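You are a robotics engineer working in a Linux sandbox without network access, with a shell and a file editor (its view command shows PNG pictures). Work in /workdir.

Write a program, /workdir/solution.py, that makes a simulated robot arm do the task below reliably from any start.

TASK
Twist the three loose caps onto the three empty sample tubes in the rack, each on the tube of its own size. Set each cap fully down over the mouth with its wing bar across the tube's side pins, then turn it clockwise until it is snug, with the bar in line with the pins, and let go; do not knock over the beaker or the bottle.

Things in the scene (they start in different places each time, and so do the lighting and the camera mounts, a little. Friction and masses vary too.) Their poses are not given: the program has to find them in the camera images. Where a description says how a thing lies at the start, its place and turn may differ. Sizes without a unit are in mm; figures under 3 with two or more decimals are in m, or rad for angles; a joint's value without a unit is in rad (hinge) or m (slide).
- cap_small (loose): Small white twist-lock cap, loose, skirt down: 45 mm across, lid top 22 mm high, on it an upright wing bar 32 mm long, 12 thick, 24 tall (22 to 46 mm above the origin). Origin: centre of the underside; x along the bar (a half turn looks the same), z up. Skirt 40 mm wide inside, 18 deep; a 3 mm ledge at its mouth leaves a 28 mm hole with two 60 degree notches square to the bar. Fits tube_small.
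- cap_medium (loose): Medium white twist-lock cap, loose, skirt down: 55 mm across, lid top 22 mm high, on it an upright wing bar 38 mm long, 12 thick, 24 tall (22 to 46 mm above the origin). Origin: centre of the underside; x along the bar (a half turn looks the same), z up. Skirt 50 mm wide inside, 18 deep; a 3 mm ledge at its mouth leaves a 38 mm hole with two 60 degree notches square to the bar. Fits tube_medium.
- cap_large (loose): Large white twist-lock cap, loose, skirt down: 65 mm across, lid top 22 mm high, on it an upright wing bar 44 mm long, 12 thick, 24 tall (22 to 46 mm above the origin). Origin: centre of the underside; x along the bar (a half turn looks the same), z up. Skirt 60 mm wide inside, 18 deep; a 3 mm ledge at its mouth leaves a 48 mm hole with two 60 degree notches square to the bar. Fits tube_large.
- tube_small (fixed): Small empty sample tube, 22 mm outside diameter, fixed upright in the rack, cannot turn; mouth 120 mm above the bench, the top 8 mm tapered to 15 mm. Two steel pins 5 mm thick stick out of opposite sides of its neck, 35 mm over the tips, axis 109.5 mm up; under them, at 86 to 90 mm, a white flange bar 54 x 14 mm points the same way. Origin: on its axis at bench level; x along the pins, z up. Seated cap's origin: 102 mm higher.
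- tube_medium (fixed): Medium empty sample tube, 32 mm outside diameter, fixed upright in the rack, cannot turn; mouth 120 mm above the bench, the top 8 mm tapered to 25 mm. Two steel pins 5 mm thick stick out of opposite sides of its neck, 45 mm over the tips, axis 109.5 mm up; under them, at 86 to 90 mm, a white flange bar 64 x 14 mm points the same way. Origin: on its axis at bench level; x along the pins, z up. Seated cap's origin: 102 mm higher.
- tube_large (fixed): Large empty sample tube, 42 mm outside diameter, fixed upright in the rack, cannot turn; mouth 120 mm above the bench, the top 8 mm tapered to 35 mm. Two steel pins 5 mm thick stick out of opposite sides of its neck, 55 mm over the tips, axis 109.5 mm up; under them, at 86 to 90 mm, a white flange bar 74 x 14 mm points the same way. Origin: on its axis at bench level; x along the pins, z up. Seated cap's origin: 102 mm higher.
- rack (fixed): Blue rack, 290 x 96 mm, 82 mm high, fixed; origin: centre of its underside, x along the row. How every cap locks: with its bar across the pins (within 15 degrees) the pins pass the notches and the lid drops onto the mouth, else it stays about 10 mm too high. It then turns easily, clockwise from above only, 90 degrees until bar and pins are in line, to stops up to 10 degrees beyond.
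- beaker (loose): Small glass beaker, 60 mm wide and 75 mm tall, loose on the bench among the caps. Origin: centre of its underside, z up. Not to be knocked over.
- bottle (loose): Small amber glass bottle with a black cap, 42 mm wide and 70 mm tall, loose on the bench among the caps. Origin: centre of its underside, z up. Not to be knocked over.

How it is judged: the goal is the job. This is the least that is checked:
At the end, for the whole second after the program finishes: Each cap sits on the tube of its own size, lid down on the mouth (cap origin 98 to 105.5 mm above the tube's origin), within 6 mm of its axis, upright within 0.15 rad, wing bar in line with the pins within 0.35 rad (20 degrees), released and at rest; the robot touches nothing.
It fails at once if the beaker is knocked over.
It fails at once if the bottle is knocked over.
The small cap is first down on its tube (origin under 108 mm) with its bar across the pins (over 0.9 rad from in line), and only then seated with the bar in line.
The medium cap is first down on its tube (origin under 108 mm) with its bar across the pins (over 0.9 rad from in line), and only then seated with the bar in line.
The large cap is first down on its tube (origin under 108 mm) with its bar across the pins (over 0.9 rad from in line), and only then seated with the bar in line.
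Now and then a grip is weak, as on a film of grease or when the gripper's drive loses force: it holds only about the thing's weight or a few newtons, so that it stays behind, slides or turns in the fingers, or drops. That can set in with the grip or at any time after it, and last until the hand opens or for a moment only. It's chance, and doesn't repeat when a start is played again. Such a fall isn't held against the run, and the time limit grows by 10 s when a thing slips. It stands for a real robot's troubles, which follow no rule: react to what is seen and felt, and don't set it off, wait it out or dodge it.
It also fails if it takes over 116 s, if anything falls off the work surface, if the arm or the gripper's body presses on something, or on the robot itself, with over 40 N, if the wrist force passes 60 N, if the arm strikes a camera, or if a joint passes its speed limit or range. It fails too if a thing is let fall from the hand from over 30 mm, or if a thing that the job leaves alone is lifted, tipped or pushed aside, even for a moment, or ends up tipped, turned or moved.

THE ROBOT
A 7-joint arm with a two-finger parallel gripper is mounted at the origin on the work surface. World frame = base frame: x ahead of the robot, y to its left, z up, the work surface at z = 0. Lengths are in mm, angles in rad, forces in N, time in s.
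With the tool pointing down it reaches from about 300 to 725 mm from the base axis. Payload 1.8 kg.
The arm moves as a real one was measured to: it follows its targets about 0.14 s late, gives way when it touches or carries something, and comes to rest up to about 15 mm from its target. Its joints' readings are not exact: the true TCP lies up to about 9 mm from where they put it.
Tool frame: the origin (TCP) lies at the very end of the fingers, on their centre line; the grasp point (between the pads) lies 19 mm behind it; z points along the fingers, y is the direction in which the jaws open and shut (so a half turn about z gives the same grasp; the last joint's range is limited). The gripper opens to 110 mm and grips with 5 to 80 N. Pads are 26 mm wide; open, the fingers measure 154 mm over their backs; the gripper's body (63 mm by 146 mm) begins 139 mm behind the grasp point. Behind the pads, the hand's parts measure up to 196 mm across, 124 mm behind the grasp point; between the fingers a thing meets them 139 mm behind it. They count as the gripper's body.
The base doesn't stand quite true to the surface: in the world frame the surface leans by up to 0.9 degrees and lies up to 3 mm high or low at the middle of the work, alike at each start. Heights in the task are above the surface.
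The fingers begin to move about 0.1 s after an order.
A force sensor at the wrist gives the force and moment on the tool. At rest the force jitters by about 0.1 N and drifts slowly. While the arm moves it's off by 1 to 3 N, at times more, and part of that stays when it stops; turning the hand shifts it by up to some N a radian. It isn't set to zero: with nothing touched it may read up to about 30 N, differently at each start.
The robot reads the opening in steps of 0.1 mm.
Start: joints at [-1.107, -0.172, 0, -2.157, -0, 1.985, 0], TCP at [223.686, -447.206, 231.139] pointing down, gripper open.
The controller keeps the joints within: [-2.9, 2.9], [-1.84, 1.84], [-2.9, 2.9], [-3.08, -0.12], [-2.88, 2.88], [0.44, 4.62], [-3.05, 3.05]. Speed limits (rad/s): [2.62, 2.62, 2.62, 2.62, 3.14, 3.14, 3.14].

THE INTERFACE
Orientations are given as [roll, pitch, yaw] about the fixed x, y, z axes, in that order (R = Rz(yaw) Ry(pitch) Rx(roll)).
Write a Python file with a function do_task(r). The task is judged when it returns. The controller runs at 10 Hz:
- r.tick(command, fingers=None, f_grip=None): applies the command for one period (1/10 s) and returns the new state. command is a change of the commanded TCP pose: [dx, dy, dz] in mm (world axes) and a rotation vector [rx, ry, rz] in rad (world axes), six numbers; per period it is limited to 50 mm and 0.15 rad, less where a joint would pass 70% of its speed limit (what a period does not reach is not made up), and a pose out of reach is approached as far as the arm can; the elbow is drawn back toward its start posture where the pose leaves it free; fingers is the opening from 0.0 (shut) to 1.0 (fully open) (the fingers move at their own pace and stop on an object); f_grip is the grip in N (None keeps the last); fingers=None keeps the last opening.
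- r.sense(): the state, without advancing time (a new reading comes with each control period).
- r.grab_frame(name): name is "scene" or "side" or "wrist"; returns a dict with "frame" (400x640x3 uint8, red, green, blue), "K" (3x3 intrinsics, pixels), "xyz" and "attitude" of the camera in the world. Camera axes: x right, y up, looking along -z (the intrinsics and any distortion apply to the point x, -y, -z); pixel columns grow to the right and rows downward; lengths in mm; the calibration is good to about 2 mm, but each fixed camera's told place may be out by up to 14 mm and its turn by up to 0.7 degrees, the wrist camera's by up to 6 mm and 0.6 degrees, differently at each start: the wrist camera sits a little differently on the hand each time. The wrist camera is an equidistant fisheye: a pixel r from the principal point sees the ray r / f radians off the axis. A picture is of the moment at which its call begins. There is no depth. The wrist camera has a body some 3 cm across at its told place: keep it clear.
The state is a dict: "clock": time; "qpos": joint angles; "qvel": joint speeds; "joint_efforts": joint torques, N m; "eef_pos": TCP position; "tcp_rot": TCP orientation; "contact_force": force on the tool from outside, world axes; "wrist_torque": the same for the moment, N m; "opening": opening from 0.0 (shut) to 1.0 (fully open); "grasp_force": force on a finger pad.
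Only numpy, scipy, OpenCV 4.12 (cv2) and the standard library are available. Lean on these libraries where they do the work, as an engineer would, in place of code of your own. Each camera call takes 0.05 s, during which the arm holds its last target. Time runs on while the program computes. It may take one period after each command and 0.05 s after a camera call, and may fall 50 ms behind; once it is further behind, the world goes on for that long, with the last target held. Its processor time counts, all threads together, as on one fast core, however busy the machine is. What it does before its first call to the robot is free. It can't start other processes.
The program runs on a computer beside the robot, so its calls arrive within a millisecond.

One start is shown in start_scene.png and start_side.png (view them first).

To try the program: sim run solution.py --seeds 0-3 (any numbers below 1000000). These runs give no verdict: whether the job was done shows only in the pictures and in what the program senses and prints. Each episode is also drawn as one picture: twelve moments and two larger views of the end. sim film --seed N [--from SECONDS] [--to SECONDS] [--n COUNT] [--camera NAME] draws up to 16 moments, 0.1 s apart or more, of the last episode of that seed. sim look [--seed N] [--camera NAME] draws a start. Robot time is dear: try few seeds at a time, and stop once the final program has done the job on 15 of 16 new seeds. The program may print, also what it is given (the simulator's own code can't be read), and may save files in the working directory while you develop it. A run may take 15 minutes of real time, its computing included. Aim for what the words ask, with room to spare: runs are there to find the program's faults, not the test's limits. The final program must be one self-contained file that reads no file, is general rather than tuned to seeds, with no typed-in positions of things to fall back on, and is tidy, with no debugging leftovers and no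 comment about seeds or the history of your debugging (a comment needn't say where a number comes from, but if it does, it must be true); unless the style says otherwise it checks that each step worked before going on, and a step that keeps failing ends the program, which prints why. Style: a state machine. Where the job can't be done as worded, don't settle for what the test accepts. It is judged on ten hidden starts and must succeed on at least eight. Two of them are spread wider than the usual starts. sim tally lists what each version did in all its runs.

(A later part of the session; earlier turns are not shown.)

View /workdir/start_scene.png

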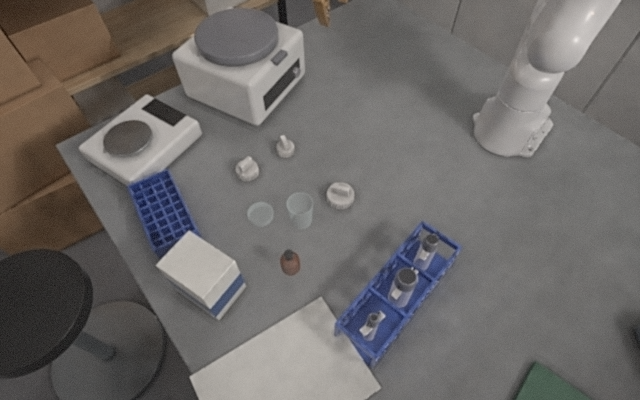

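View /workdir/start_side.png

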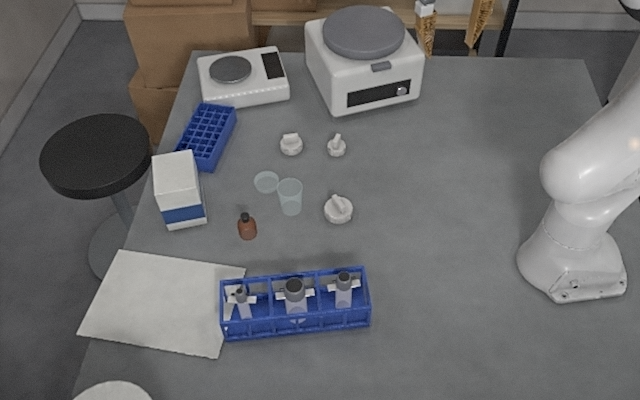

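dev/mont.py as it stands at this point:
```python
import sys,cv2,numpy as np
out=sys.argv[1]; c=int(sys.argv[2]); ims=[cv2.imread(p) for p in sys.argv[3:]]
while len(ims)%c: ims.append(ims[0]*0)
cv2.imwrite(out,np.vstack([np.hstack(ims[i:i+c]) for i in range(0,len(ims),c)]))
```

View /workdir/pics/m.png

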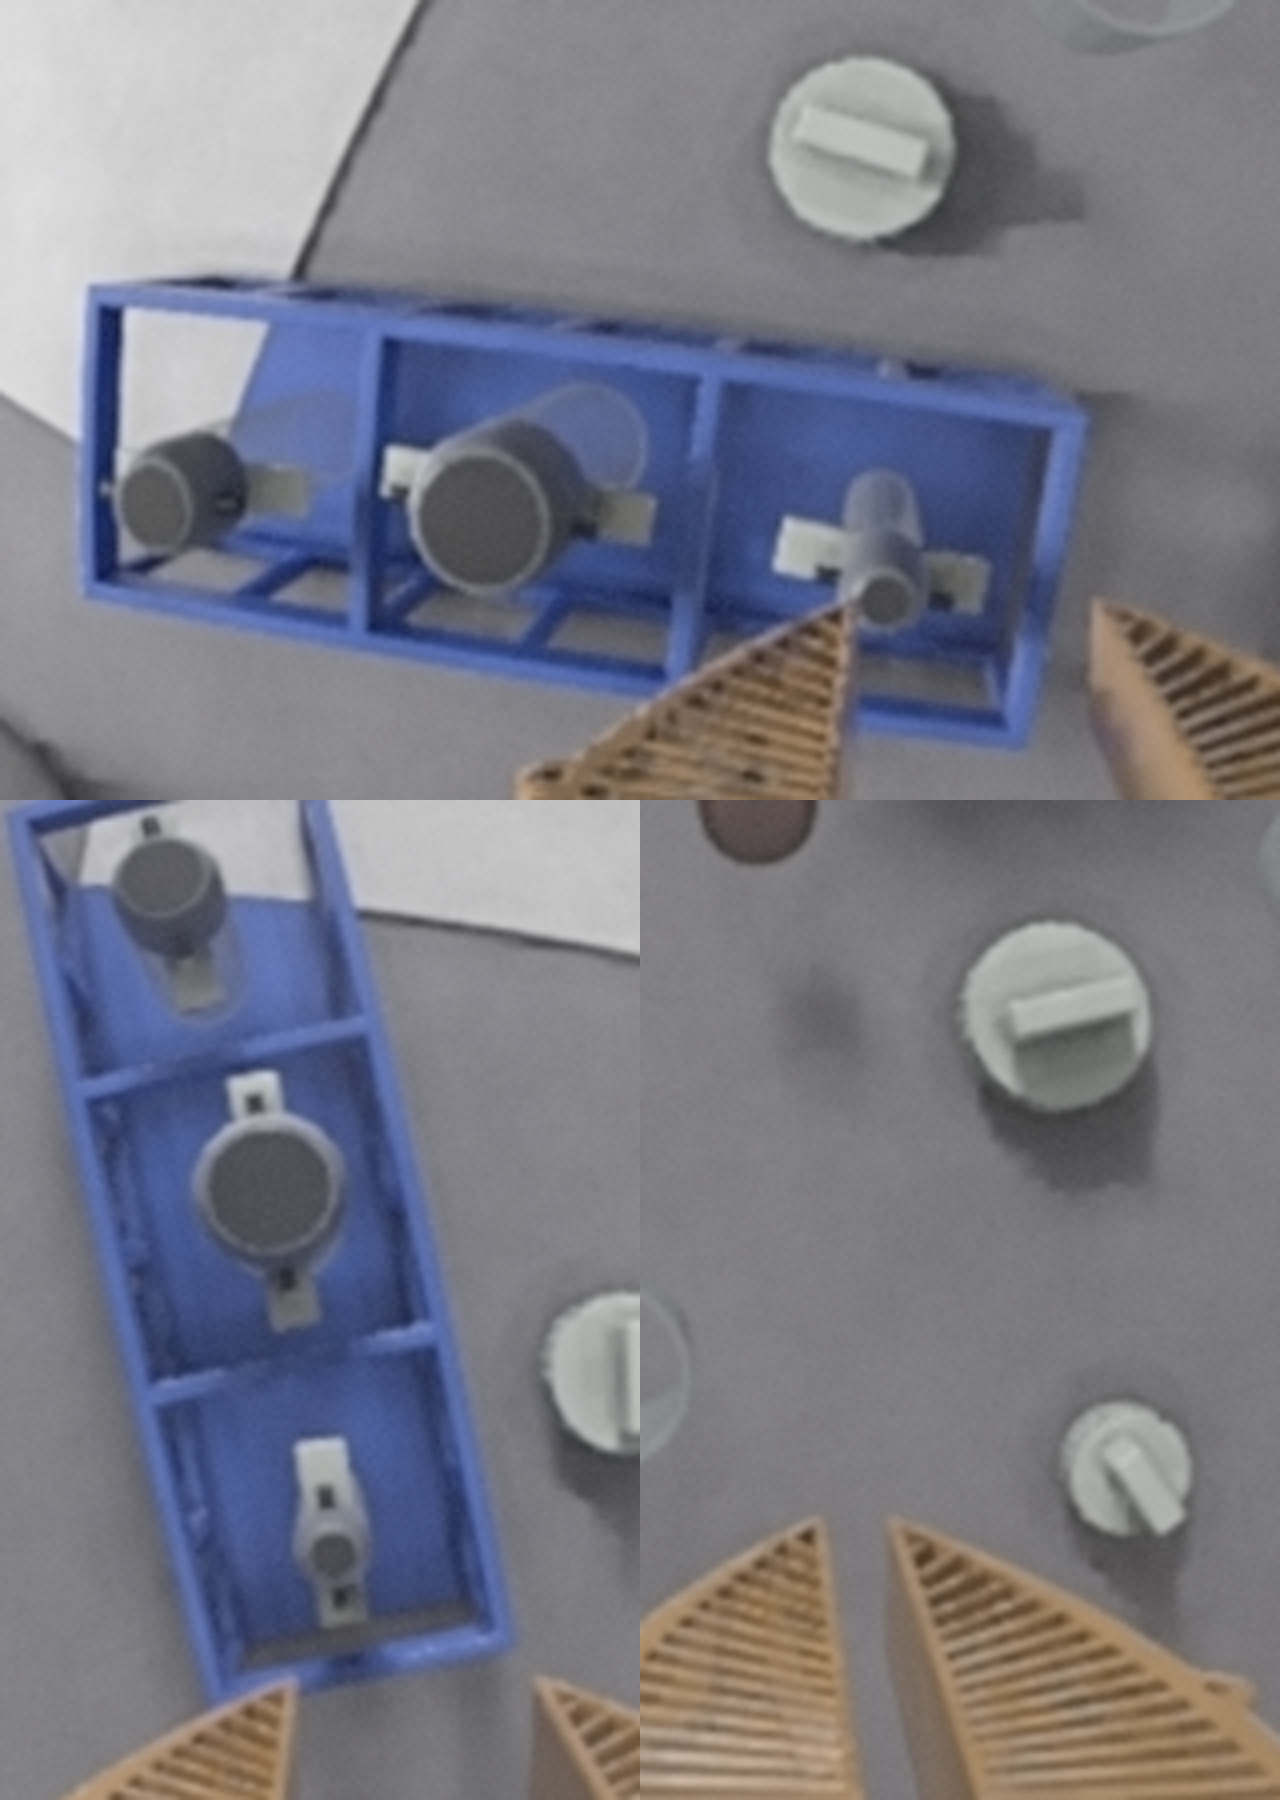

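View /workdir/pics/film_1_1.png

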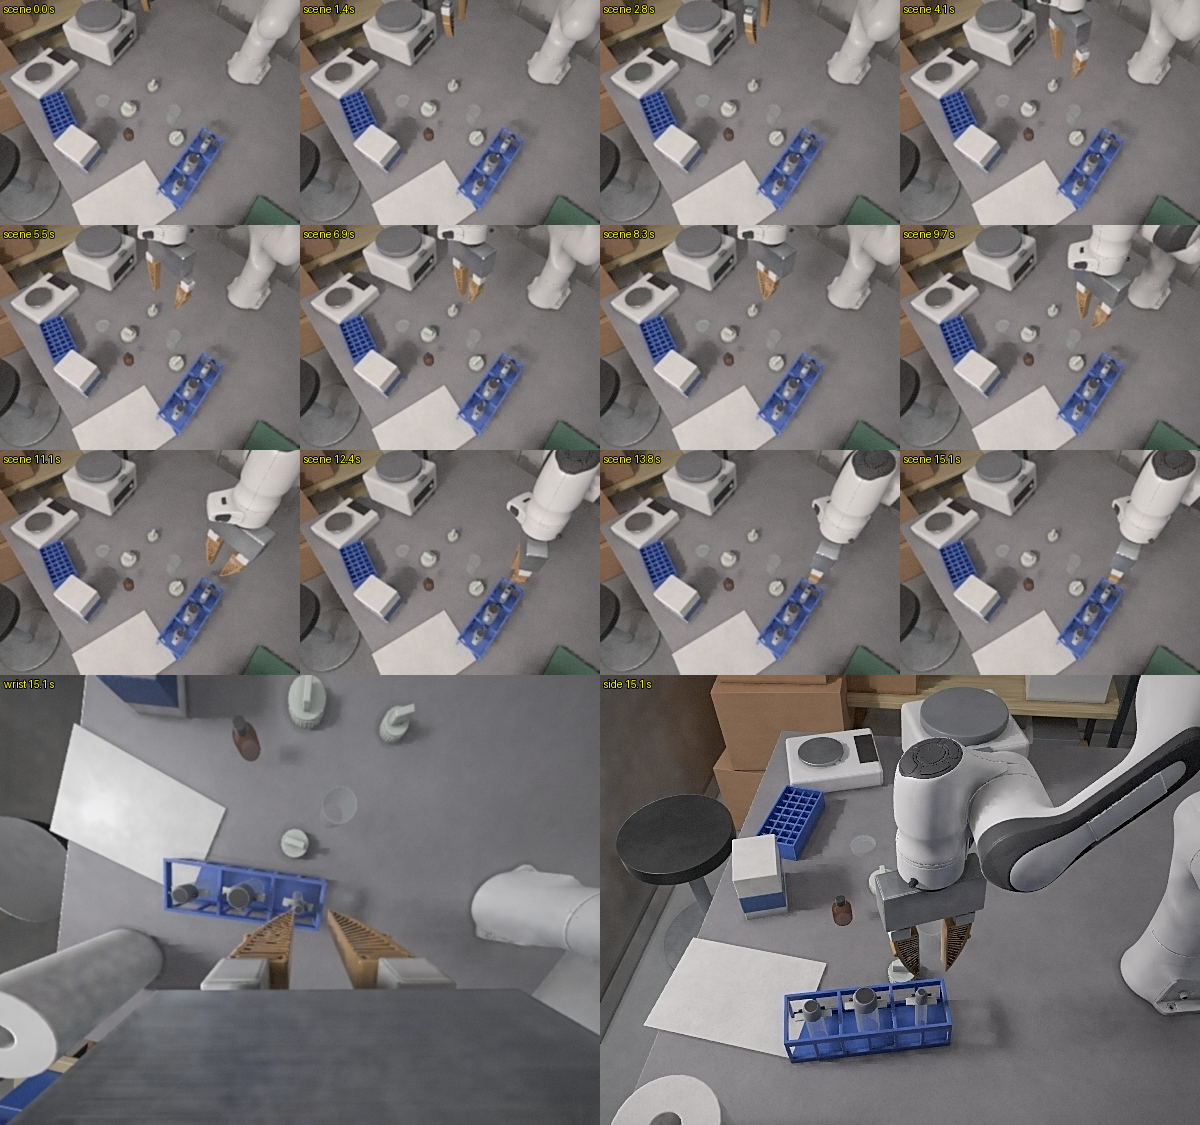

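```bash
cd /workdir; cat > dev/v.py <<'E'
import numpy as np,cv2,pickle
from scipy.spatial.transform import Rotation as Rot
np.set_printoptions(precision=3,suppress=True,linewidth=170)
def proj(f,P):
    c=(P-f['xyz'])@Rot.from_euler('xyz',f['attitude']).as_matrix()*[1,-1,-1]
    K=f['K']
    if f['name']=='wrist':
        r=np.hypot(c[...,0],c[...,1])+1e-9; s=np.arctan2(r,c[...,2])/r
    else: s=1/c[...,2]
    return c[...,:2]*s[...,None]*K[0,0]+K[:2,2]
def ortho(f,z,x0=250,x1=800,y0=-350,y1=400,res=1.5):
    X,Y=np.meshgrid(np.arange(x0,x1,res),np.arange(y1,y0,-res))
    uv=proj(f,np.dstack([X,Y,X*0+z])).astype('f4')
    return cv2.remap(f['frame'],uv[...,0],uv[...,1],cv2.INTER_LINEAR)[...,::-1]
E
cat > dev/a2.py <<'E'
from v import *
fr,log=pickle.load(open('data/p1.pkl','rb'))
g={(f['tag'],f['name']):f for f in fr}
ks=[('start','scene'),('start','side'),('a','wrist'),('b','wrist')]
cv2.imwrite('pics/m.png',np.vstack([np.hstack([ortho(g[k],z) for k in ks]) for z in (22,82)]))
E
python3 dev/a2.py; for s in 4 5 6 7 8 9 10 11 12 13 14 15; do sim look --seed $s --camera side >/dev/null; done; python3 dev/mont.py pics/m2.png 3 pics/look_{5..16}.png
```

View /workdir/pics/m.png

View /workdir/pics/m2.png

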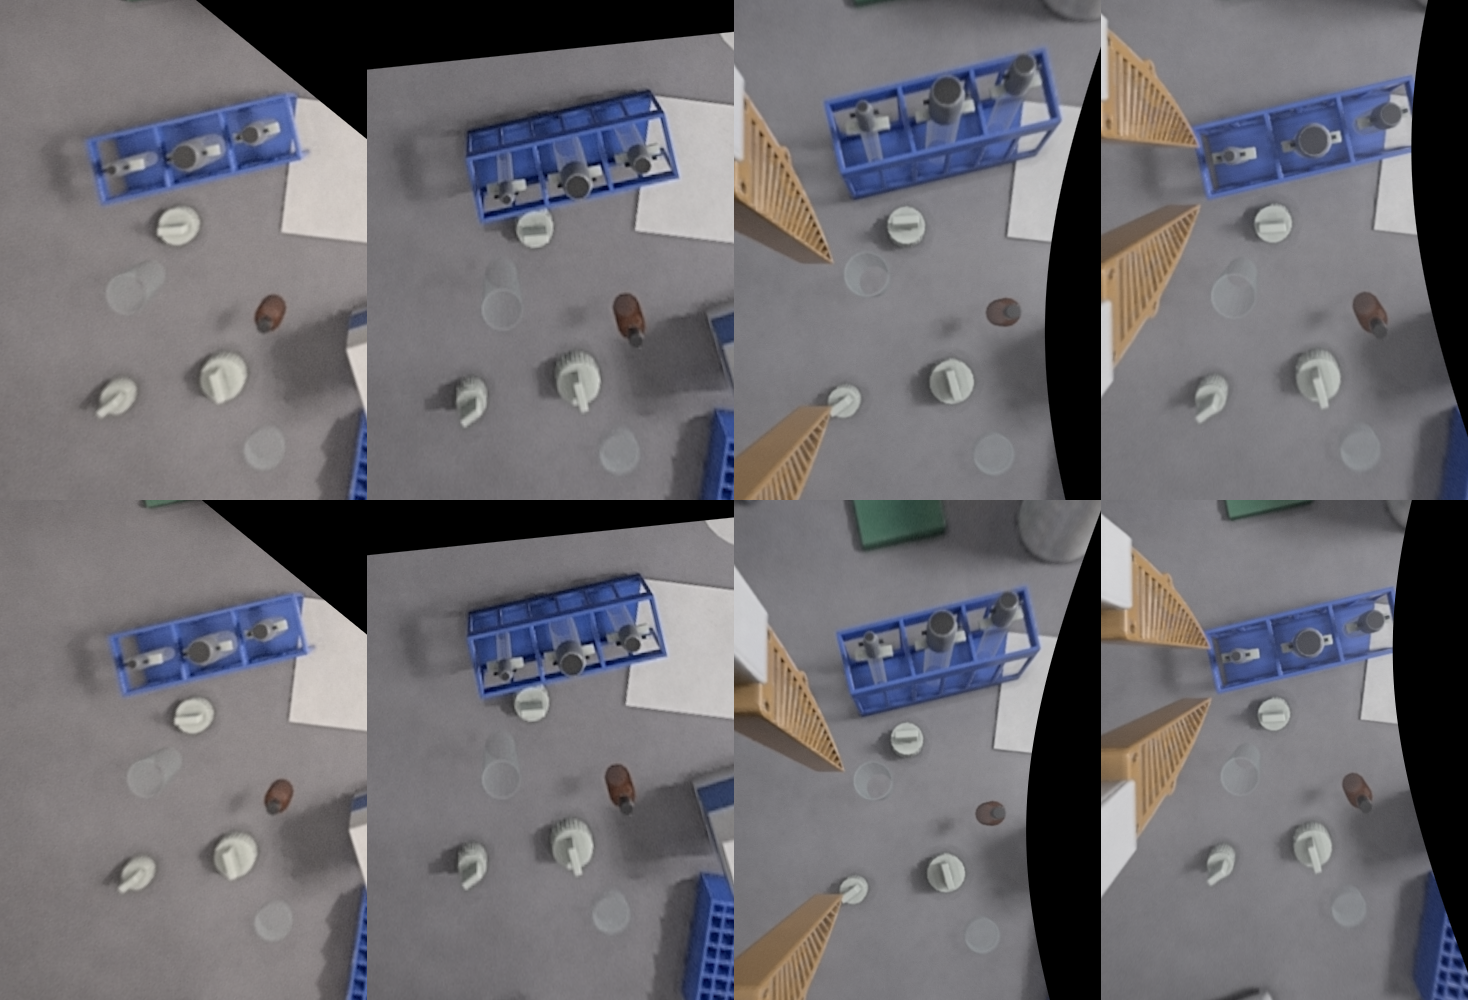

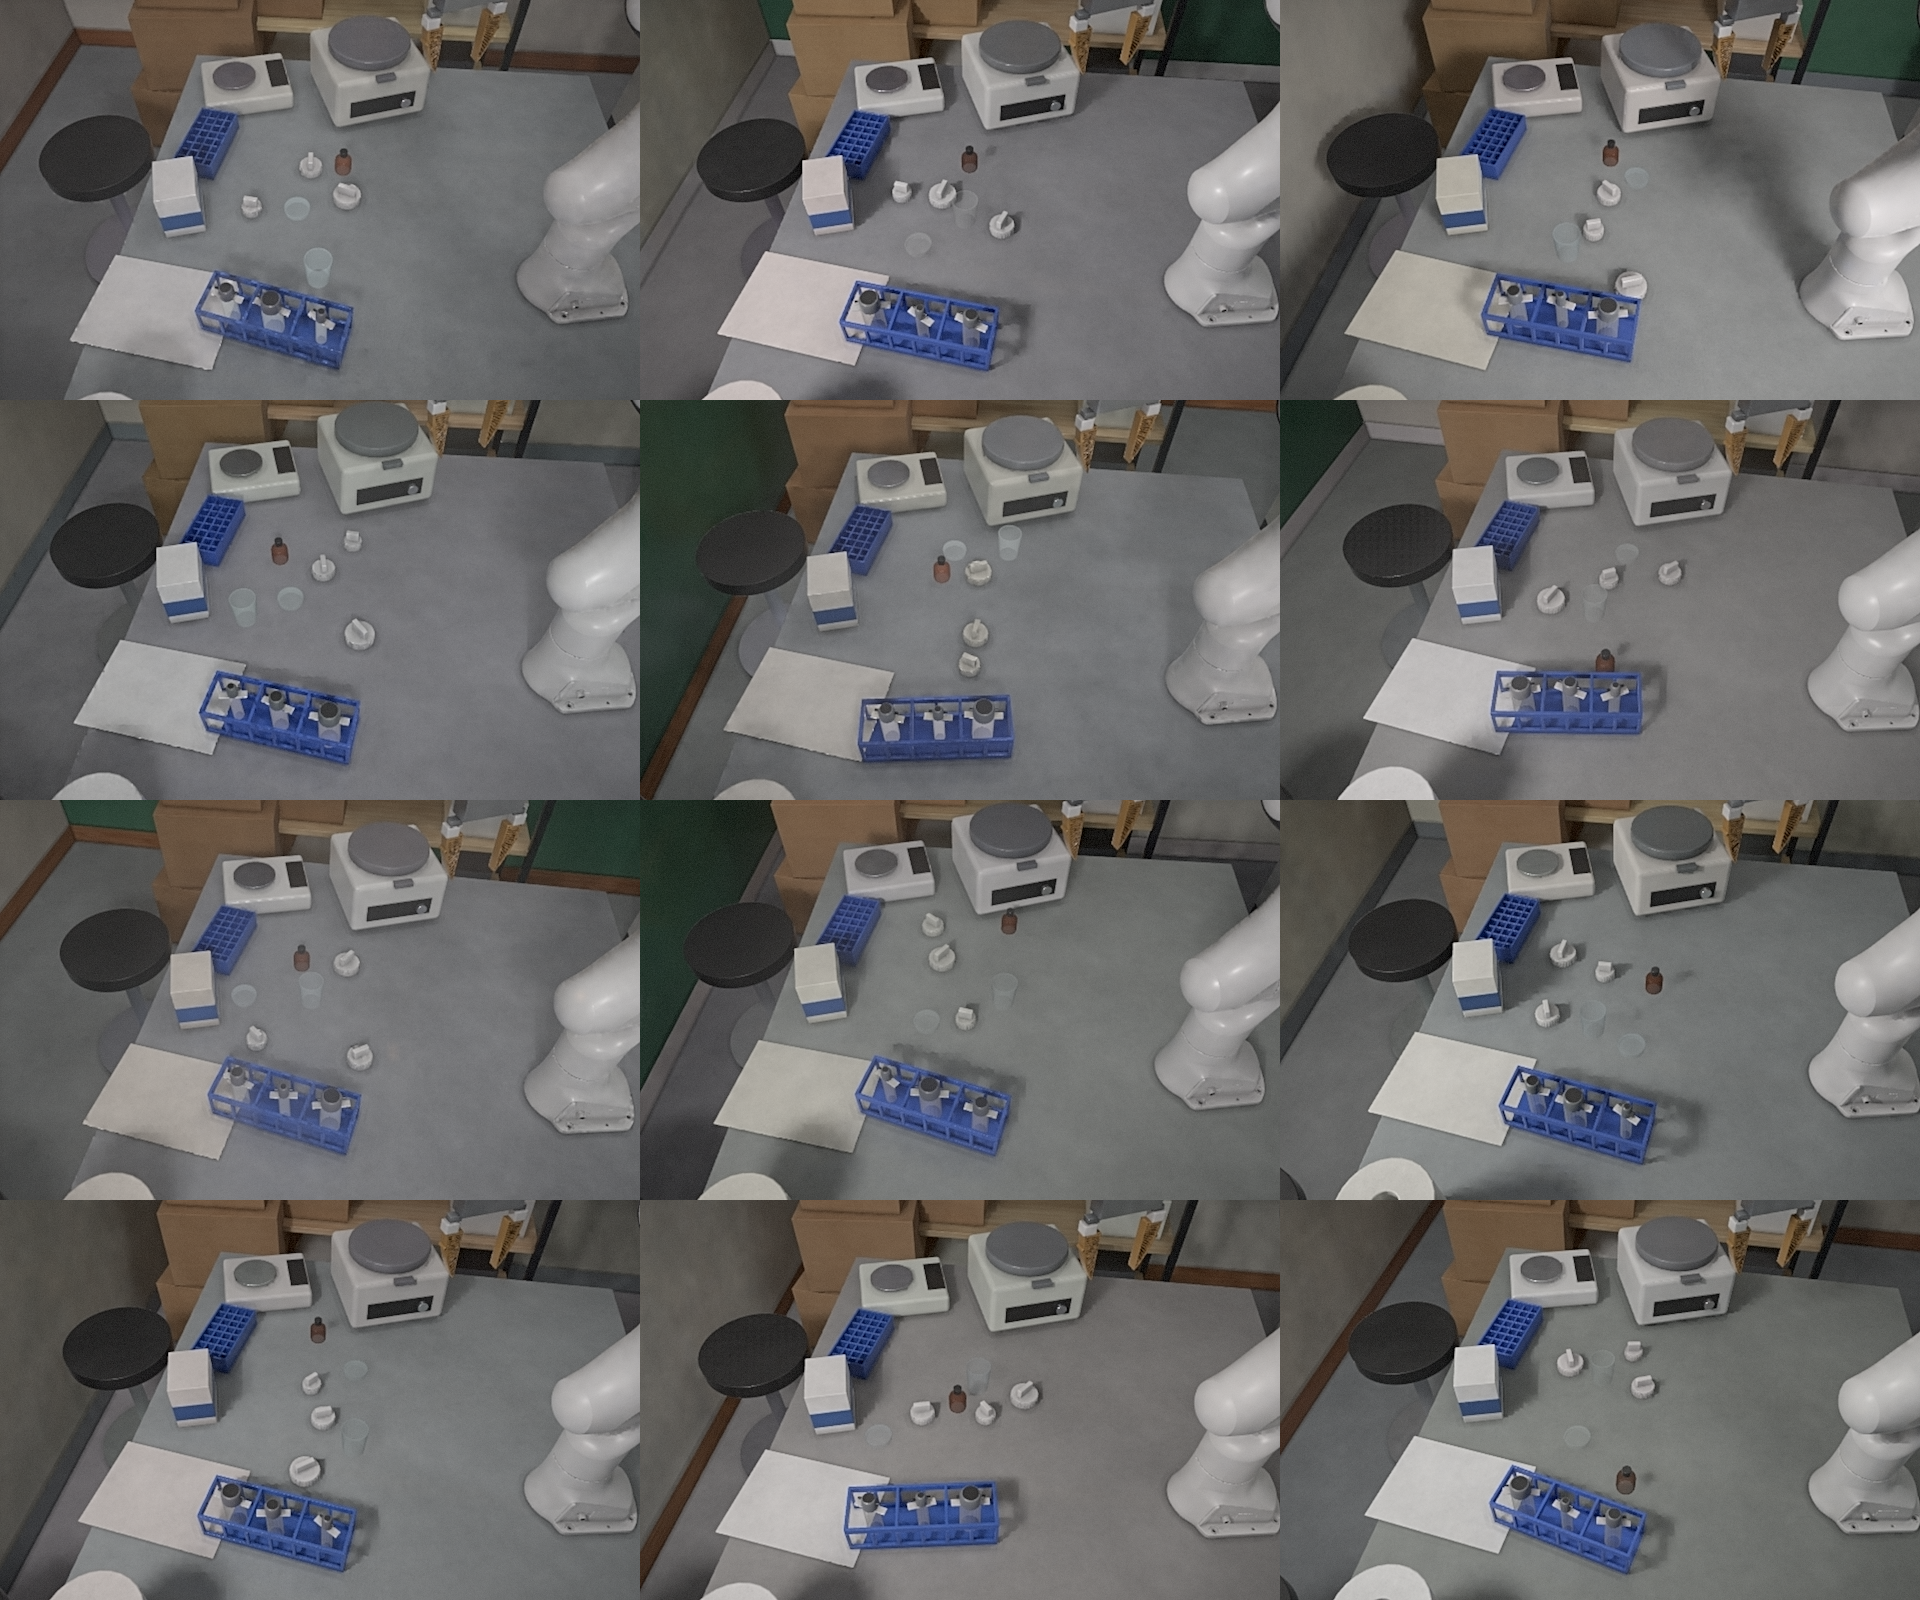

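```bash
cd /workdir; cat > dev/probe2.py <<'E'
import pickle,glob
def do_task(r):
    fr=[]
    for n in ('scene','side','wrist'):
        st=r.sense(); f=r.grab_frame(n); f['name']=n; f['state']=st; fr.append(f)
    import hashlib
    k=hashlib.md5(fr[0]['xyz'].tobytes()).hexdigest()[:5]
    print(k,fr[0]['xyz'],fr[2]['K'][0,0],fr[2]['K'][:2,2])
    pickle.dump(fr,open('data/s_%s.pkl'%k,'wb'))
E
sim run dev/probe2.py --seeds 2-15 | grep -v -e peaks -e printed -e drawn
```

```text
seed 2: ran (1.45 s)
    f61f3 [833.94625795 295.67933079 836.07837784] 309.70691628693146 [323.9160111  202.67840989]
seed 3: ran (1.45 s)
    60ab9 [835.7694501  282.03722614 837.87548733] 309.70691628693146 [323.9160111  202.67840989]
seed 4: ran (1.45 s)
    50f4d [832.47266611 304.66623498 844.45860863] 309.70691628693146 [323.9160111  202.67840989]
seed 5: ran (1.45 s)
    b7f43 [827.34128381 275.90807639 840.68499595] 309.70691628693146 [323.9160111  202.67840989]
seed 6: ran (1.45 s)
    2f47b [820.71948883 283.95530889 849.56620881] 309.70691628693146 [323.9160111  202.67840989]
seed 7: ran (1.45 s)
    bb1f1 [809.35433966 272.59819453 814.01993263] 309.70691628693146 [323.9160111  202.67840989]
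seed 8: ran (1.45 s)
    10e72 [855.15684878 287.17991735 813.53159006] 309.70691628693146 [323.9160111  202.67840989]
seed 9: ran (1.45 s)
    41462 [819.87035926 294.48890005 827.12967605] 309.70691628693146 [323.9160111  202.67840989]
seed 10: ran (1.45 s)
    adafd [820.24329577 295.21838542 840.18971731] 309.70691628693146 [323.9160111  202.67840989]
seed 11: ran (1.45 s)
    eba48 [810.47754729 301.63276333 837.15564256] 309.70691628693146 [323.9160111  202.67840989]
seed 12: ran (1.45 s)
    4cbdb [822.22573657 295.38675506 846.10521325] 309.70691628693146 [323.9160111  202.67840989]
seed 13: ran (1.45 s)
    5634a [837.52177386 290.30522871 843.27374966] 309.70691628693146 [323.9160111  202.67840989]
seed 14: ran (1.45 s)
    e0f4a [833.68342414 279.28704419 832.61768135] 309.70691628693146 [323.9160111  202.67840989]
seed 15: ran (1.45 s)
    e3a8f [816.53232124 259.77881051 820.93210417] 309.70691628693146 [323.9160111  202.67840989]
14 run
```

```bash
cd /workdir; cat > dev/vis.py <<'E'
import itertools
from dataclasses import dataclass

import cv2
import numpy as np
from scipy.optimize import least_squares
from scipy.spatial.transform import Rotation

cv2.setNumThreads(1)


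@dataclass(frozen=True)
class Size:
    name: str
    cap_radius: float
    bar_length: float
    tube_radius: float
    mouth_radius: float
    flange_length: float


SIZES = (Size("small", 22.5, 32.0, 11.0, 7.5, 54.0),
         Size("medium", 27.5, 38.0, 16.0, 12.5, 64.0),
         Size("large", 32.5, 44.0, 21.0, 17.5, 74.0))
LID_Z, BAR_Z, BAR_WIDTH = 22.0, 46.0, 12.0
MOUTH_Z, SEAT_Z, FLANGE_Z, FLANGE_WIDTH = 120.0, 102.0, 90.0, 14.0
RACK_LENGTH, RACK_WIDTH, RACK_Z = 290.0, 96.0, 82.0
REACH = (300.0, 725.0)
UP = np.array([0.0, 0.0, 1.0])


def heading(angle):
    """Horizontal unit vector(s) at the given angle(s) from the x axis."""
    return np.stack([np.cos(angle), np.sin(angle), np.zeros_like(angle)], -1)


def at_height(point, z):
    return np.array([point[0], point[1], z])


def wrap_half_turn(angle):
    return (angle + np.pi / 2) % np.pi - np.pi / 2


class View:
    """One picture and the geometry of the camera that took it."""

    def __init__(self, shot, fisheye, shift=0.0):
        self.fisheye = fisheye
        self.focal, self.centre = shot["K"][0, 0], shot["K"][:2, 2]
        self.pos = np.asarray(shot["xyz"]) + shift
        self.axes = Rotation.from_euler("xyz", shot["attitude"]).as_matrix() * [1, -1, -1]
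        red, green, blue = cv2.split(shot["frame"].astype(np.float32) + 8)
        total = red + green + blue
        self.light = np.log(total)
        self.blue = (2 * blue - red - green) / total
        self.orange = (red - blue) / total

    def project(self, points):
        local = (points - self.pos) @ self.axes
        if self.fisheye:
            off_axis = np.hypot(local[..., 0], local[..., 1]) + 1e-9
            scale = np.arctan2(off_axis, local[..., 2]) / off_axis
        else:
            scale = 1 / np.maximum(local[..., 2], 1e-3)
        return local[..., :2] * scale[..., None] * self.focal + self.centre

    def ray(self, pixel):
        """World direction seen by a fisheye pixel."""
        offset = (np.asarray(pixel) - self.centre) / self.focal
        angle = np.linalg.norm(offset)
        return self.axes @ np.append(offset * np.sinc(angle / np.pi), np.cos(angle))

    def sample(self, channel, points):
        """Values of a channel where the world points appear."""
        pixels = self.project(points).astype(np.float32)
        flat = pixels.reshape(-1, pixels.shape[-2], 2)
        values = cv2.remap(channel, flat, None, cv2.INTER_LINEAR, borderMode=cv2.BORDER_REPLICATE)
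        return values.reshape(pixels.shape[:-1])

    def sees(self, points):
        pixels = self.project(points)
        return np.all((pixels > 1) & (pixels < np.array(self.light.shape[::-1]) - 2), -1)

    def slide_to_height(self, point, z):
        """The point at height z that appears where the given point does."""
        return self.pos + (point - self.pos) * (z - self.pos[2]) / (point[2] - self.pos[2])


def plane_grid(centre, half, step):
    """Horizontal square grid of world points; rows run along y and columns along x."""
    ticks = np.arange(-round(half / step), round(half / step) + 1) * step
    x, y = np.meshgrid(ticks, ticks)
    return np.asarray(centre) + np.dstack([x, y, np.zeros_like(x)])


def blur(image, sigma):
    return cv2.GaussianBlur(image, (0, 0), sigma)


def reach_grid(z, step):
    """Grid over the bench ahead of the robot, and which of its points the arm can reach."""
    grid = plane_grid([np.mean(REACH), 0.0, z], 420.0, step)
    distance = np.hypot(grid[..., 0], grid[..., 1])
    return grid, (distance > REACH[0] - 20) & (distance < REACH[1] + 20)


def spot_rack(views):
    """Rough centre and heading of the rack: the blue patch most like it in outline."""
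    step, best = 3.0, []
    grid, reachable = reach_grid(RACK_Z / 2, step)
    for view in views:
        mask = ((view.sample(view.blue, grid) > 0.2) & view.sees(grid)).astype(np.uint8)
        mask = cv2.morphologyEx(mask, cv2.MORPH_CLOSE, np.ones((3, 3), np.uint8))
        for outline in cv2.findContours(mask, cv2.RETR_EXTERNAL, cv2.CHAIN_APPROX_SIMPLE)[0]:
            (col, row), (width, length), angle = cv2.minAreaRect(outline)
            if width < length:
                angle += 90
            width, length = sorted((width * step, length * step))
            if (0.9 * RACK_LENGTH < length < RACK_LENGTH + RACK_Z
                    and 0.9 * RACK_WIDTH < width < RACK_WIDTH + RACK_Z + 20 and reachable[int(row), int(col)]):
                best.append((width * length, grid[int(row), int(col)], wrap_half_turn(np.radians(angle))))
    if not best:
        return None
    return min(best, key=lambda found: found[0])[1:]


def spot_caps(views, count=8):
    """Rough places of cap-sized white spots on the bench, the likeliest first."""
    step, ring_radius = 4.0, 50.0
    grid, reachable = reach_grid(LID_Z, step)
    ring_shifts = np.round(heading(np.arange(16) * np.pi / 8)[:, :2] * ring_radius / step).astype(int)
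    contrasts = []
    for view in views:
        light = view.sample(view.light, grid)
        around = blur(light, 1.0)
        ring = np.sort([np.roll(around, shift, (0, 1)) for shift in ring_shifts], axis=0)
        contrasts.append((blur(light, 2.5) - ring[-4]) * view.sees(grid))
    support = sum(np.maximum(cv2.dilate(contrast, np.ones((7, 7))), 0) for contrast in contrasts)
    score = (support + blur(sum(np.maximum(contrasts, 0)), 2.0)) / len(views) * reachable
    spots = []
    while len(spots) < count and score.max() > 0.1:
        peak = grid[np.unravel_index(score.argmax(), score.shape)]
        spots.append((peak,score.max()))
        score[np.linalg.norm(grid - peak, axis=-1) < 45] = 0
    return spots
E
cat > dev/a3.py <<'E'
from vis import *
import glob,pickle,time
np.set_printoptions(precision=2,suppress=True,linewidth=170)
ims=[]
for p in sorted(glob.glob('data/s_*.pkl')):
    fr=pickle.load(open(p,'rb')); t=time.time()
    vs=[View(f,False) for f in fr[:2]]
    rk=spot_rack(vs); cs=spot_caps(vs)
    print(p,rk,np.array([c[1] for c in cs]),'%.2f'%(time.time()-t))
    im=fr[0]['frame'][...,::-1].copy()
    for i,c in enumerate(cs):
        u=vs[0].project(c[0]).astype(int); cv2.circle(im,u,2,(0,0,255),-1); cv2.putText(im,str(i),u+10,0,.5,(0,255,255))
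    a,b=heading(rk[1]),heading(rk[1]+np.pi/2)
    q=np.array([at_height(rk[0],82)+i*145*a+j*48*b for i,j in((1,1),(1,-1),(-1,-1),(-1,1))])
    cv2.polylines(im,[vs[0].project(q).astype('i4')],True,(0,255,0))
    ims.append(im[:,80:540])
ims+= [ims[0]*0]*2
cv2.imwrite('pics/m.png',np.vstack([np.hstack(ims[i:i+4]) for i in range(0,16,4)]))
E
python3 dev/a3.py
```

View /workdir/pics/m.png

```text
data/s_10e72.pkl (array([548.5, 174. ,  41. ]), np.float64(0.14189705117348872)) [0.47 0.38 0.35 0.28 0.27 0.25 0.23 0.21] 0.07
data/s_2f47b.pkl (array([545.5, 141. ,  41. ]), np.float64(-0.049958372046850386)) [0.44 0.36 0.33 0.24 0.17 0.11 0.11 0.11] 0.06
data/s_41462.pkl (array([548.5, 138. ,  41. ]), np.float64(0.14189706781824563)) [0.4  0.38 0.31 0.31 0.18 0.16 0.14 0.14] 0.05
data/s_4cbdb.pkl (array([533.5, 180. ,  41. ]), np.float64(-0.16514874446632088)) [0.53 0.42 0.39 0.27 0.27 0.16 0.15 0.14] 0.06
data/s_50f4d.pkl (array([548.5, 153. ,  41. ]), np.float64(-0.20749620159188886)) [0.56 0.47 0.41 0.4  0.36 0.33 0.3  0.2 ] 0.06
data/s_5634a.pkl (array([548.5, 174. ,  41. ]), np.float64(-0.12135212823358543)) [0.44 0.37 0.34 0.25 0.22 0.19 0.18 0.16] 0.06
data/s_60ab9.pkl (array([527.5, 135. ,  41. ]), np.float64(0.04612111477831826)) [0.5  0.48 0.37 0.36 0.24 0.22 0.19 0.19] 0.05
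data/s_adafd.pkl (array([560.5, 141. ,  41. ]), np.float64(-0.18311070075446878)) [0.4  0.37 0.35 0.33 0.3  0.18 0.14 0.13] 0.06
data/s_b7f43.pkl (array([551.5, 165. ,  41. ]), np.float64(-0.09966867063816132)) [0.54 0.53 0.51 0.29 0.25 0.25 0.19 0.17] 0.06
data/s_bb1f1.pkl (array([533.5, 183. ,  41. ]), np.float64(-0.139095971628457)) [0.39 0.38 0.37 0.33 0.29 0.18 0.17 0.14] 0.06
data/s_e0f4a.pkl (array([551.5, 147. ,  41. ]), np.float64(0.18822150662341297)) [0.46 0.41 0.4  0.23 0.2  0.15 0.15 0.14] 0.06
data/s_e3a8f.pkl (array([545.5, 171. ,  41. ]), np.float64(-0.2321039432222758)) [0.58 0.49 0.4  0.26 0.22 0.22 0.2  0.2 ] 0.06
data/s_eba48.pkl (array([518.5, 141. ,  41. ]), np.float64(-0.22471114119426971)) [0.34 0.31 0.28 0.27 0.26 0.16 0.13 0.13] 0.05
data/s_f61f3.pkl (array([527.5, 150. ,  41. ]), np.float64(-0.20401798005019067)) [0.54 0.51 0.47 0.42 0.4  0.24 0.23 0.2 ] 0.06
```

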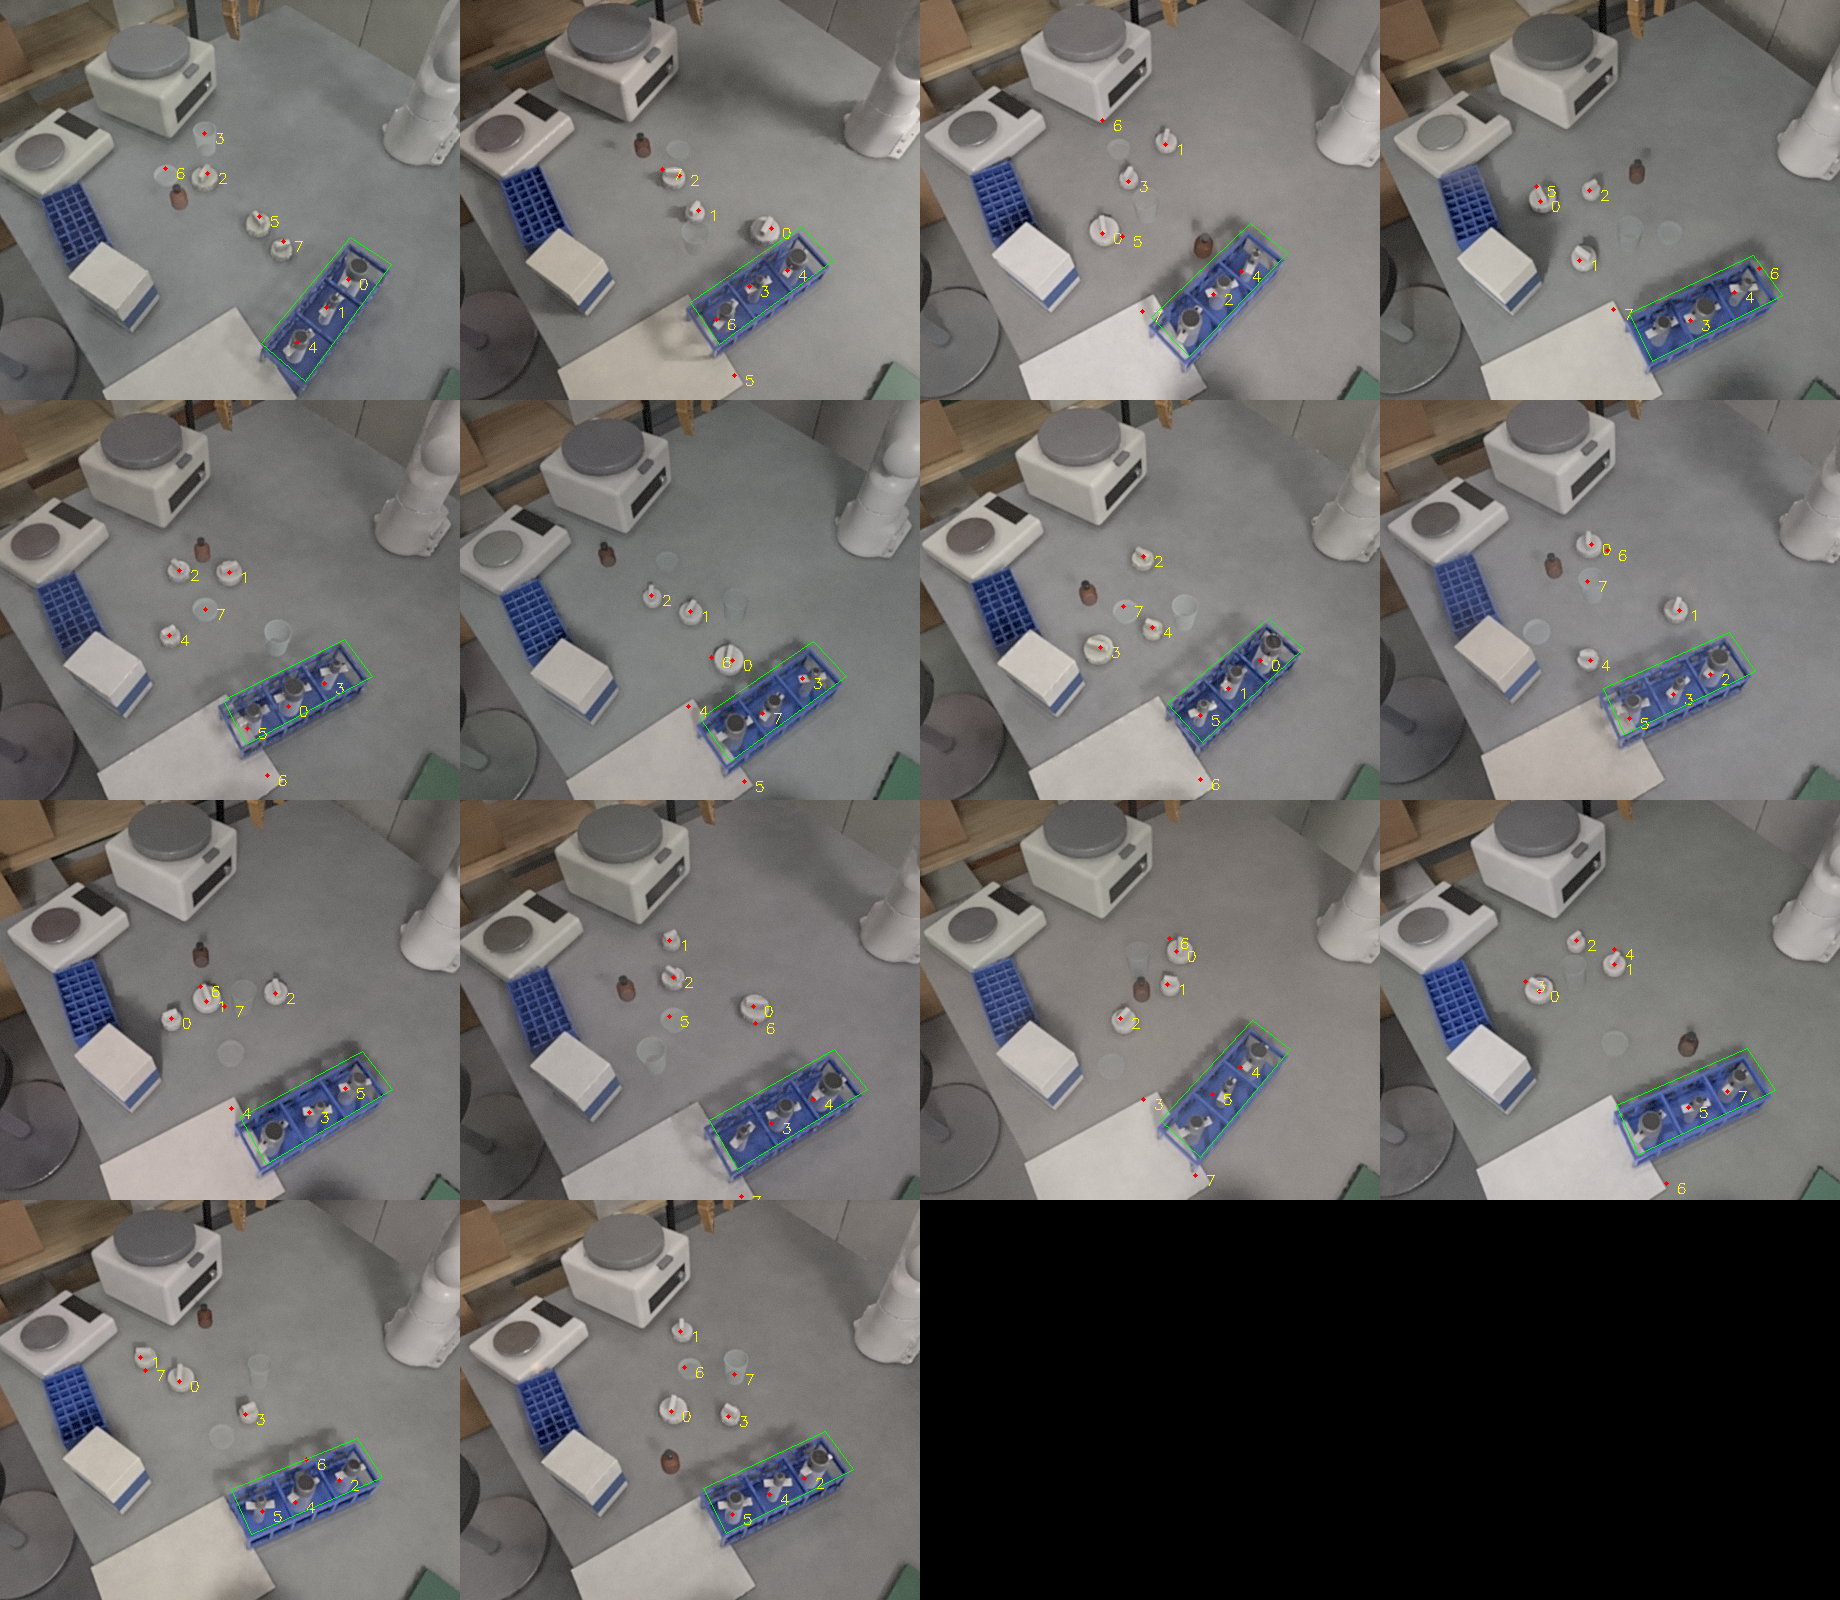

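```bash
cd /workdir; cat > dev/probe3_tail.py <<'E'

import pickle,hashlib
np.set_printoptions(precision=2,suppress=True,linewidth=150)
def do_task(r):
    fr=[];log=[]
    def grab(tag,n='wrist'):
        st=r.sense(); f=r.grab_frame(n); f['name']=n; f['state']=st; f['tag']=tag; fr.append(f); return View(f,n=='wrist')
    vs=[grab('start','scene'),grab('start','side')]; grab('start')
    k=hashlib.md5(fr[0]['xyz'].tobytes()).hexdigest()[:5]
    rc,ry=spot_rack(vs)
    spots=[p for p,s in spot_caps(vs,10) if abs((p-rc)@heading(ry+np.pi/2))>60 or abs((p-rc)@heading(ry))>200][:4]
    s=r.sense(); P=s['eef_pos'].copy(); Y=s['tcp_rot'][2]; B=np.zeros(3); C=P.copy()
    def step(p,y,fingers=None):
        nonlocal C,Y
        st=r.tick(list(p+B-C)+[0,0,y-Y],fingers); C=p+B; Y=y; log.append((p.copy(),C.copy(),y,st)); return st
    def move(p,yaw,hold=4,gain=0,fingers=None):
        nonlocal P,B
        n=int(max(6,np.linalg.norm(p-P)/22,abs(yaw-Y)/0.09)); y0=Y; p0=P.copy()
        for u in np.linspace(0,1,n+1)[1:]:
            u=3*u*u-2*u**3; step(p0+(p-p0)*u,y0+(yaw-y0)*u,fingers)
        P=p.copy()
        for i in range(hold):
            st=step(p,yaw); e=p-st['eef_pos']
            if i>=2: B=B+gain*e
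            if gain: print('  ',i,e,B)
    def look(pt,z,yaw,**kw):
        move(at_height(pt,z)-71*heading(yaw)-18.5*heading(yaw+np.pi/2),yaw,**kw)
    look(np.mean(spots,0),260,0.); grab('survey')
    look(rc,210,0.); grab('rack')
    g={'10e72':0.3,'2f47b':0.5,'e0f4a':0.7,'60ab9':0.5}.get(k,0.4); print('gain',g)
    look(rc-92*heading(ry),155,1.5,hold=14,gain=g,fingers=0.11); grab('tube')
    for i in range(2):
        look(spots[i],160,0.3,fingers=0.25); grab('cap%d'%i)
    move(at_height(spots[1],110),0.,hold=14,gain=g); grab('pre')
    pickle.dump((fr,log),open('data/p3_%s.pkl'%k,'wb'))
E
cat dev/vis.py dev/probe3_tail.py > dev/probe3.py; for s in 8 6 14 3; do sim run dev/probe3.py --seeds $s; done
```

```text
seed 8: ran (13.95 s)
  peaks (forces smoothed over 0.04 s; joint_speed as a share of its limit): {'wrist_N': 2.96, 'joint_speed': 0.47}
  printed:
    gain 0.3
       0 [ 1.18 -1.46 -1.37] [0. 0. 0.]
       1 [ 1.31 -1.43 -1.12] [0. 0. 0.]
       2 [ 1.31 -1.91 -1.16] [ 0.39 -0.57 -0.35]
       3 [ 1.31 -2.28 -1.2 ] [ 0.79 -1.25 -0.71]
       4 [ 1.16 -2.11 -1.25] [ 1.14 -1.89 -1.08]
       5 [ 0.87 -1.46 -1.23] [ 1.4  -2.33 -1.45]
       6 [ 0.52 -0.61 -1.03] [ 1.55 -2.51 -1.76]
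       7 [ 0.21  0.1  -0.66] [ 1.62 -2.48 -1.96]
       8 [ 0.    0.47 -0.22] [ 1.62 -2.34 -2.03]
       9 [-0.09  0.51  0.16] [ 1.59 -2.18 -1.98]
       10 [-0.09  0.32  0.38] [ 1.56 -2.09 -1.86]
       11 [-0.05  0.08  0.43] [ 1.55 -2.06 -1.73]
       12 [-0.02 -0.1   0.42] [ 1.54 -2.09 -1.61]
       13 [-0.01 -0.16  0.41] [ 1.54 -2.14 -1.48]
       0 [ 6.61 -2.28  2.94] [ 1.54 -2.14 -1.48]
       1 [ 3.99 -4.08  7.37] [ 1.54 -2.14 -1.48]
       2 [ 3.37 -3.3   7.24] [ 2.55 -3.13  0.69]
       3 [ 2.16 -1.93  5.74] [ 3.19 -3.71  2.41]
       4 [ 0.84 -0.12  3.92] [ 3.45 -3.75  3.59]
       5 [-0.38  1.71  2.13] [ 3.33 -3.23  4.23]
       6 [-1.35  2.78  0.86] [ 2.93 -2.4   4.48]
       7 [-1.92  2.85  0.34] [ 2.35 -1.54  4.59]
       8 [-2.24  2.35  0.4 ] [ 1.68 -0.84  4.71]
       9 [-2.53  1.75  0.51] [ 0.92 -0.31  4.86]
       10 [-2.74  1.3   0.59] [0.1  0.08 5.04]
       11 [-2.76  1.07  0.68] [-0.73  0.4   5.24]
       12 [-2.61  1.04  0.75] [-1.51  0.71  5.47]
       13 [-2.37  1.12  0.82] [-2.22  1.05  5.71]
seed 8 drawn, picture: /workdir/pics/film_16_8.png
1 run
seed 6: ran (13.25 s)
  peaks (forces smoothed over 0.04 s; joint_speed as a share of its limit): {'wrist_N': 3.14, 'joint_speed': 0.45}
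  printed:
    gain 0.5
       0 [ 1.23 -1.63 -1.39] [0. 0. 0.]
       1 [ 1.34 -1.64 -1.17] [0. 0. 0.]
       2 [ 1.3  -2.01 -1.21] [ 0.65 -1.01 -0.6 ]
       3 [ 1.27 -2.25 -1.23] [ 1.29 -2.13 -1.22]
       4 [ 0.98 -1.84 -1.25] [ 1.78 -3.06 -1.84]
       5 [ 0.5  -0.79 -1.03] [ 2.03 -3.45 -2.36]
       6 [ 0.    0.44 -0.5 ] [ 2.03 -3.23 -2.61]
       7 [-0.37  1.31  0.17] [ 1.85 -2.58 -2.52]
       8 [-0.5   1.47  0.77] [ 1.6  -1.84 -2.14]
       9 [-0.4   0.95  1.06] [ 1.4  -1.37 -1.61]
       10 [-0.26  0.11  1.06] [ 1.27 -1.31 -1.08]
       11 [-0.15 -0.65  1.06] [ 1.19 -1.64 -0.55]
       12 [-0.09 -1.03  1.05] [ 1.15 -2.15 -0.02]
       13 [-0.11 -0.94  1.04] [ 1.1  -2.62  0.5 ]
       0 [10.74  3.76 -0.85] [ 1.1  -2.62  0.5 ]
       1 [6.52 2.85 5.03] [ 1.1  -2.62  0.5 ]
       2 [4.5  3.27 6.12] [ 3.35 -0.98  3.56]
       3 [2.81 3.59 4.78] [4.75 0.81 5.95]
       4 [0.19 4.05 2.64] [4.85 2.84 7.27]
       5 [-2.22  3.97  0.31] [3.73 4.82 7.42]
       6 [-3.63  2.84 -1.27] [1.92 6.24 6.79]
       7 [-4.1   1.09 -1.57] [-0.13  6.79  6.  ]
       8 [-3.99 -0.52 -1.47] [-2.12  6.53  5.27]
       9 [-3.88 -1.35 -1.4 ] [-4.06  5.85  4.57]
       10 [-3.67 -1.44 -1.3 ] [-5.9   5.14  3.91]
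       11 [-2.92 -1.56 -0.67] [-7.36  4.35  3.58]
       12 [-1.5  -1.81  0.5 ] [-8.11  3.45  3.83]
       13 [-0.02 -2.06  1.73] [-8.11  2.42  4.69]
seed 6 drawn, picture: /workdir/pics/film_17_6.png
1 run
seed 14: ran (13.35 s)
  peaks (forces smoothed over 0.04 s; joint_speed as a share of its limit): {'wrist_N': 1.89, 'joint_speed': 0.47}
  printed:
    gain 0.7
       0 [ 1.14 -1.59 -1.35] [0. 0. 0.]
       1 [ 1.24 -1.55 -1.13] [0. 0. 0.]
       2 [ 1.21 -2.06 -1.16] [ 0.85 -1.44 -0.81]
       3 [ 1.16 -2.4  -1.19] [ 1.66 -3.12 -1.64]
       4 [ 0.79 -1.82 -1.16] [ 2.22 -4.39 -2.46]
       5 [ 0.19 -0.31 -0.76] [ 2.35 -4.61 -2.99]
       6 [-0.39  1.41  0.01] [ 2.07 -3.62 -2.99]
       7 [-0.74  2.44  0.88] [ 1.56 -1.91 -2.37]
       8 [-0.7   2.2   1.46] [ 1.07 -0.38 -1.35]
       9 [-0.52  0.86  1.53] [ 0.7   0.22 -0.28]
       10 [-0.31 -0.83  1.53] [ 0.49 -0.36  0.79]
       11 [-0.16 -2.08  1.53] [ 0.38 -1.81  1.87]
       12 [-0.12 -2.35  1.53] [ 0.29 -3.46  2.94]
       13 [-0.23 -1.53  1.52] [ 0.13 -4.52  4.  ]
       0 [11.57  5.55 -4.22] [ 0.13 -4.52  4.  ]
       1 [7.59 4.   1.05] [ 0.13 -4.52  4.  ]
       2 [5.88 4.76 1.87] [ 4.25 -1.2   5.3 ]
       3 [4.39 5.42 0.62] [7.32 2.6  5.74]
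       4 [ 1.97  5.41 -1.22] [8.7  6.39 4.88]
       5 [-0.89  3.63 -3.01] [8.08 8.92 2.78]
       6 [-2.82  0.15 -3.71] [6.1  9.03 0.18]
       7 [-3.61 -3.36 -3.26] [ 3.57  6.67 -2.11]
       8 [-3.56 -5.11 -2.06] [ 1.09  3.1  -3.55]
       9 [-2.73 -4.86 -0.44] [-0.82 -0.3  -3.86]
       10 [-1.17 -3.15  1.18] [-1.65 -2.5  -3.03]
       11 [ 0.71 -0.42  2.24] [-1.15 -2.79 -1.46]
       12 [1.76 2.21 2.45] [ 0.09 -1.25  0.26]
       13 [2.15 3.51 2.46] [1.59 1.21 1.98]
seed 14 drawn, picture: /workdir/pics/film_18_14.png
1 run
seed 3: ran (14.25 s)
  peaks (forces smoothed over 0.04 s; joint_speed as a share of its limit): {'wrist_N': 2.29, 'joint_speed': 0.46}
  printed:
    gain 0.5
       0 [ 0.12 -1.58 -0.09] [0. 0. 0.]
       1 [ 0.22 -1.58  0.17] [0. 0. 0.]
       2 [ 0.19 -2.02  0.15] [ 0.09 -1.01  0.08]
       3 [ 0.19 -2.29  0.14] [ 0.19 -2.15  0.15]
       4 [ 0.14 -1.91  0.15] [ 0.26 -3.11  0.22]
       5 [ 0.01 -0.98  0.14] [ 0.26 -3.6   0.29]
       6 [-0.12  0.05  0.14] [ 0.21 -3.57  0.36]
       7 [-0.21  0.78  0.14] [ 0.1  -3.18  0.43]
       8 [-0.24  1.    0.13] [-0.02 -2.68  0.5 ]
       9 [-0.25  0.98  0.12] [-0.14 -2.19  0.56]
       10 [-0.23  0.84  0.13] [-0.26 -1.77  0.62]
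       11 [-0.19  0.53  0.13] [-0.35 -1.51  0.69]
       12 [-0.14  0.15  0.12] [-0.42 -1.43  0.75]
       13 [-0.09 -0.15  0.13] [-0.47 -1.51  0.81]
       0 [13.58 -0.87  1.28] [-0.47 -1.51  0.81]
       1 [ 8.21 -2.21  6.92] [-0.47 -1.51  0.81]
       2 [ 5.69 -0.13  7.52] [ 2.38 -1.57  4.57]
       3 [3.87 2.44 5.28] [ 4.31 -0.35  7.21]
       4 [1.83 3.56 1.56] [5.23 1.43 7.99]
       5 [ 0.19  3.65 -2.56] [5.32 3.26 6.71]
       6 [-1.13  3.11 -5.43] [4.76 4.81 3.99]
       7 [-1.74  1.7  -5.94] [3.89 5.66 1.02]
       8 [-1.6  -0.17 -4.5 ] [ 3.09  5.58 -1.22]
       9 [-1.03 -1.71 -1.87] [ 2.58  4.73 -2.16]
       10 [-0.25 -2.32  0.92] [ 2.45  3.56 -1.7 ]
       11 [ 0.37 -2.41  2.88] [ 2.64  2.36 -0.26]
       12 [ 0.55 -2.45  3.46] [2.91 1.13 1.47]
       13 [ 0.58 -2.23  3.45] [3.21 0.02 3.19]
seed 3 drawn, picture: /workdir/pics/film_19_3.png
1 run
```

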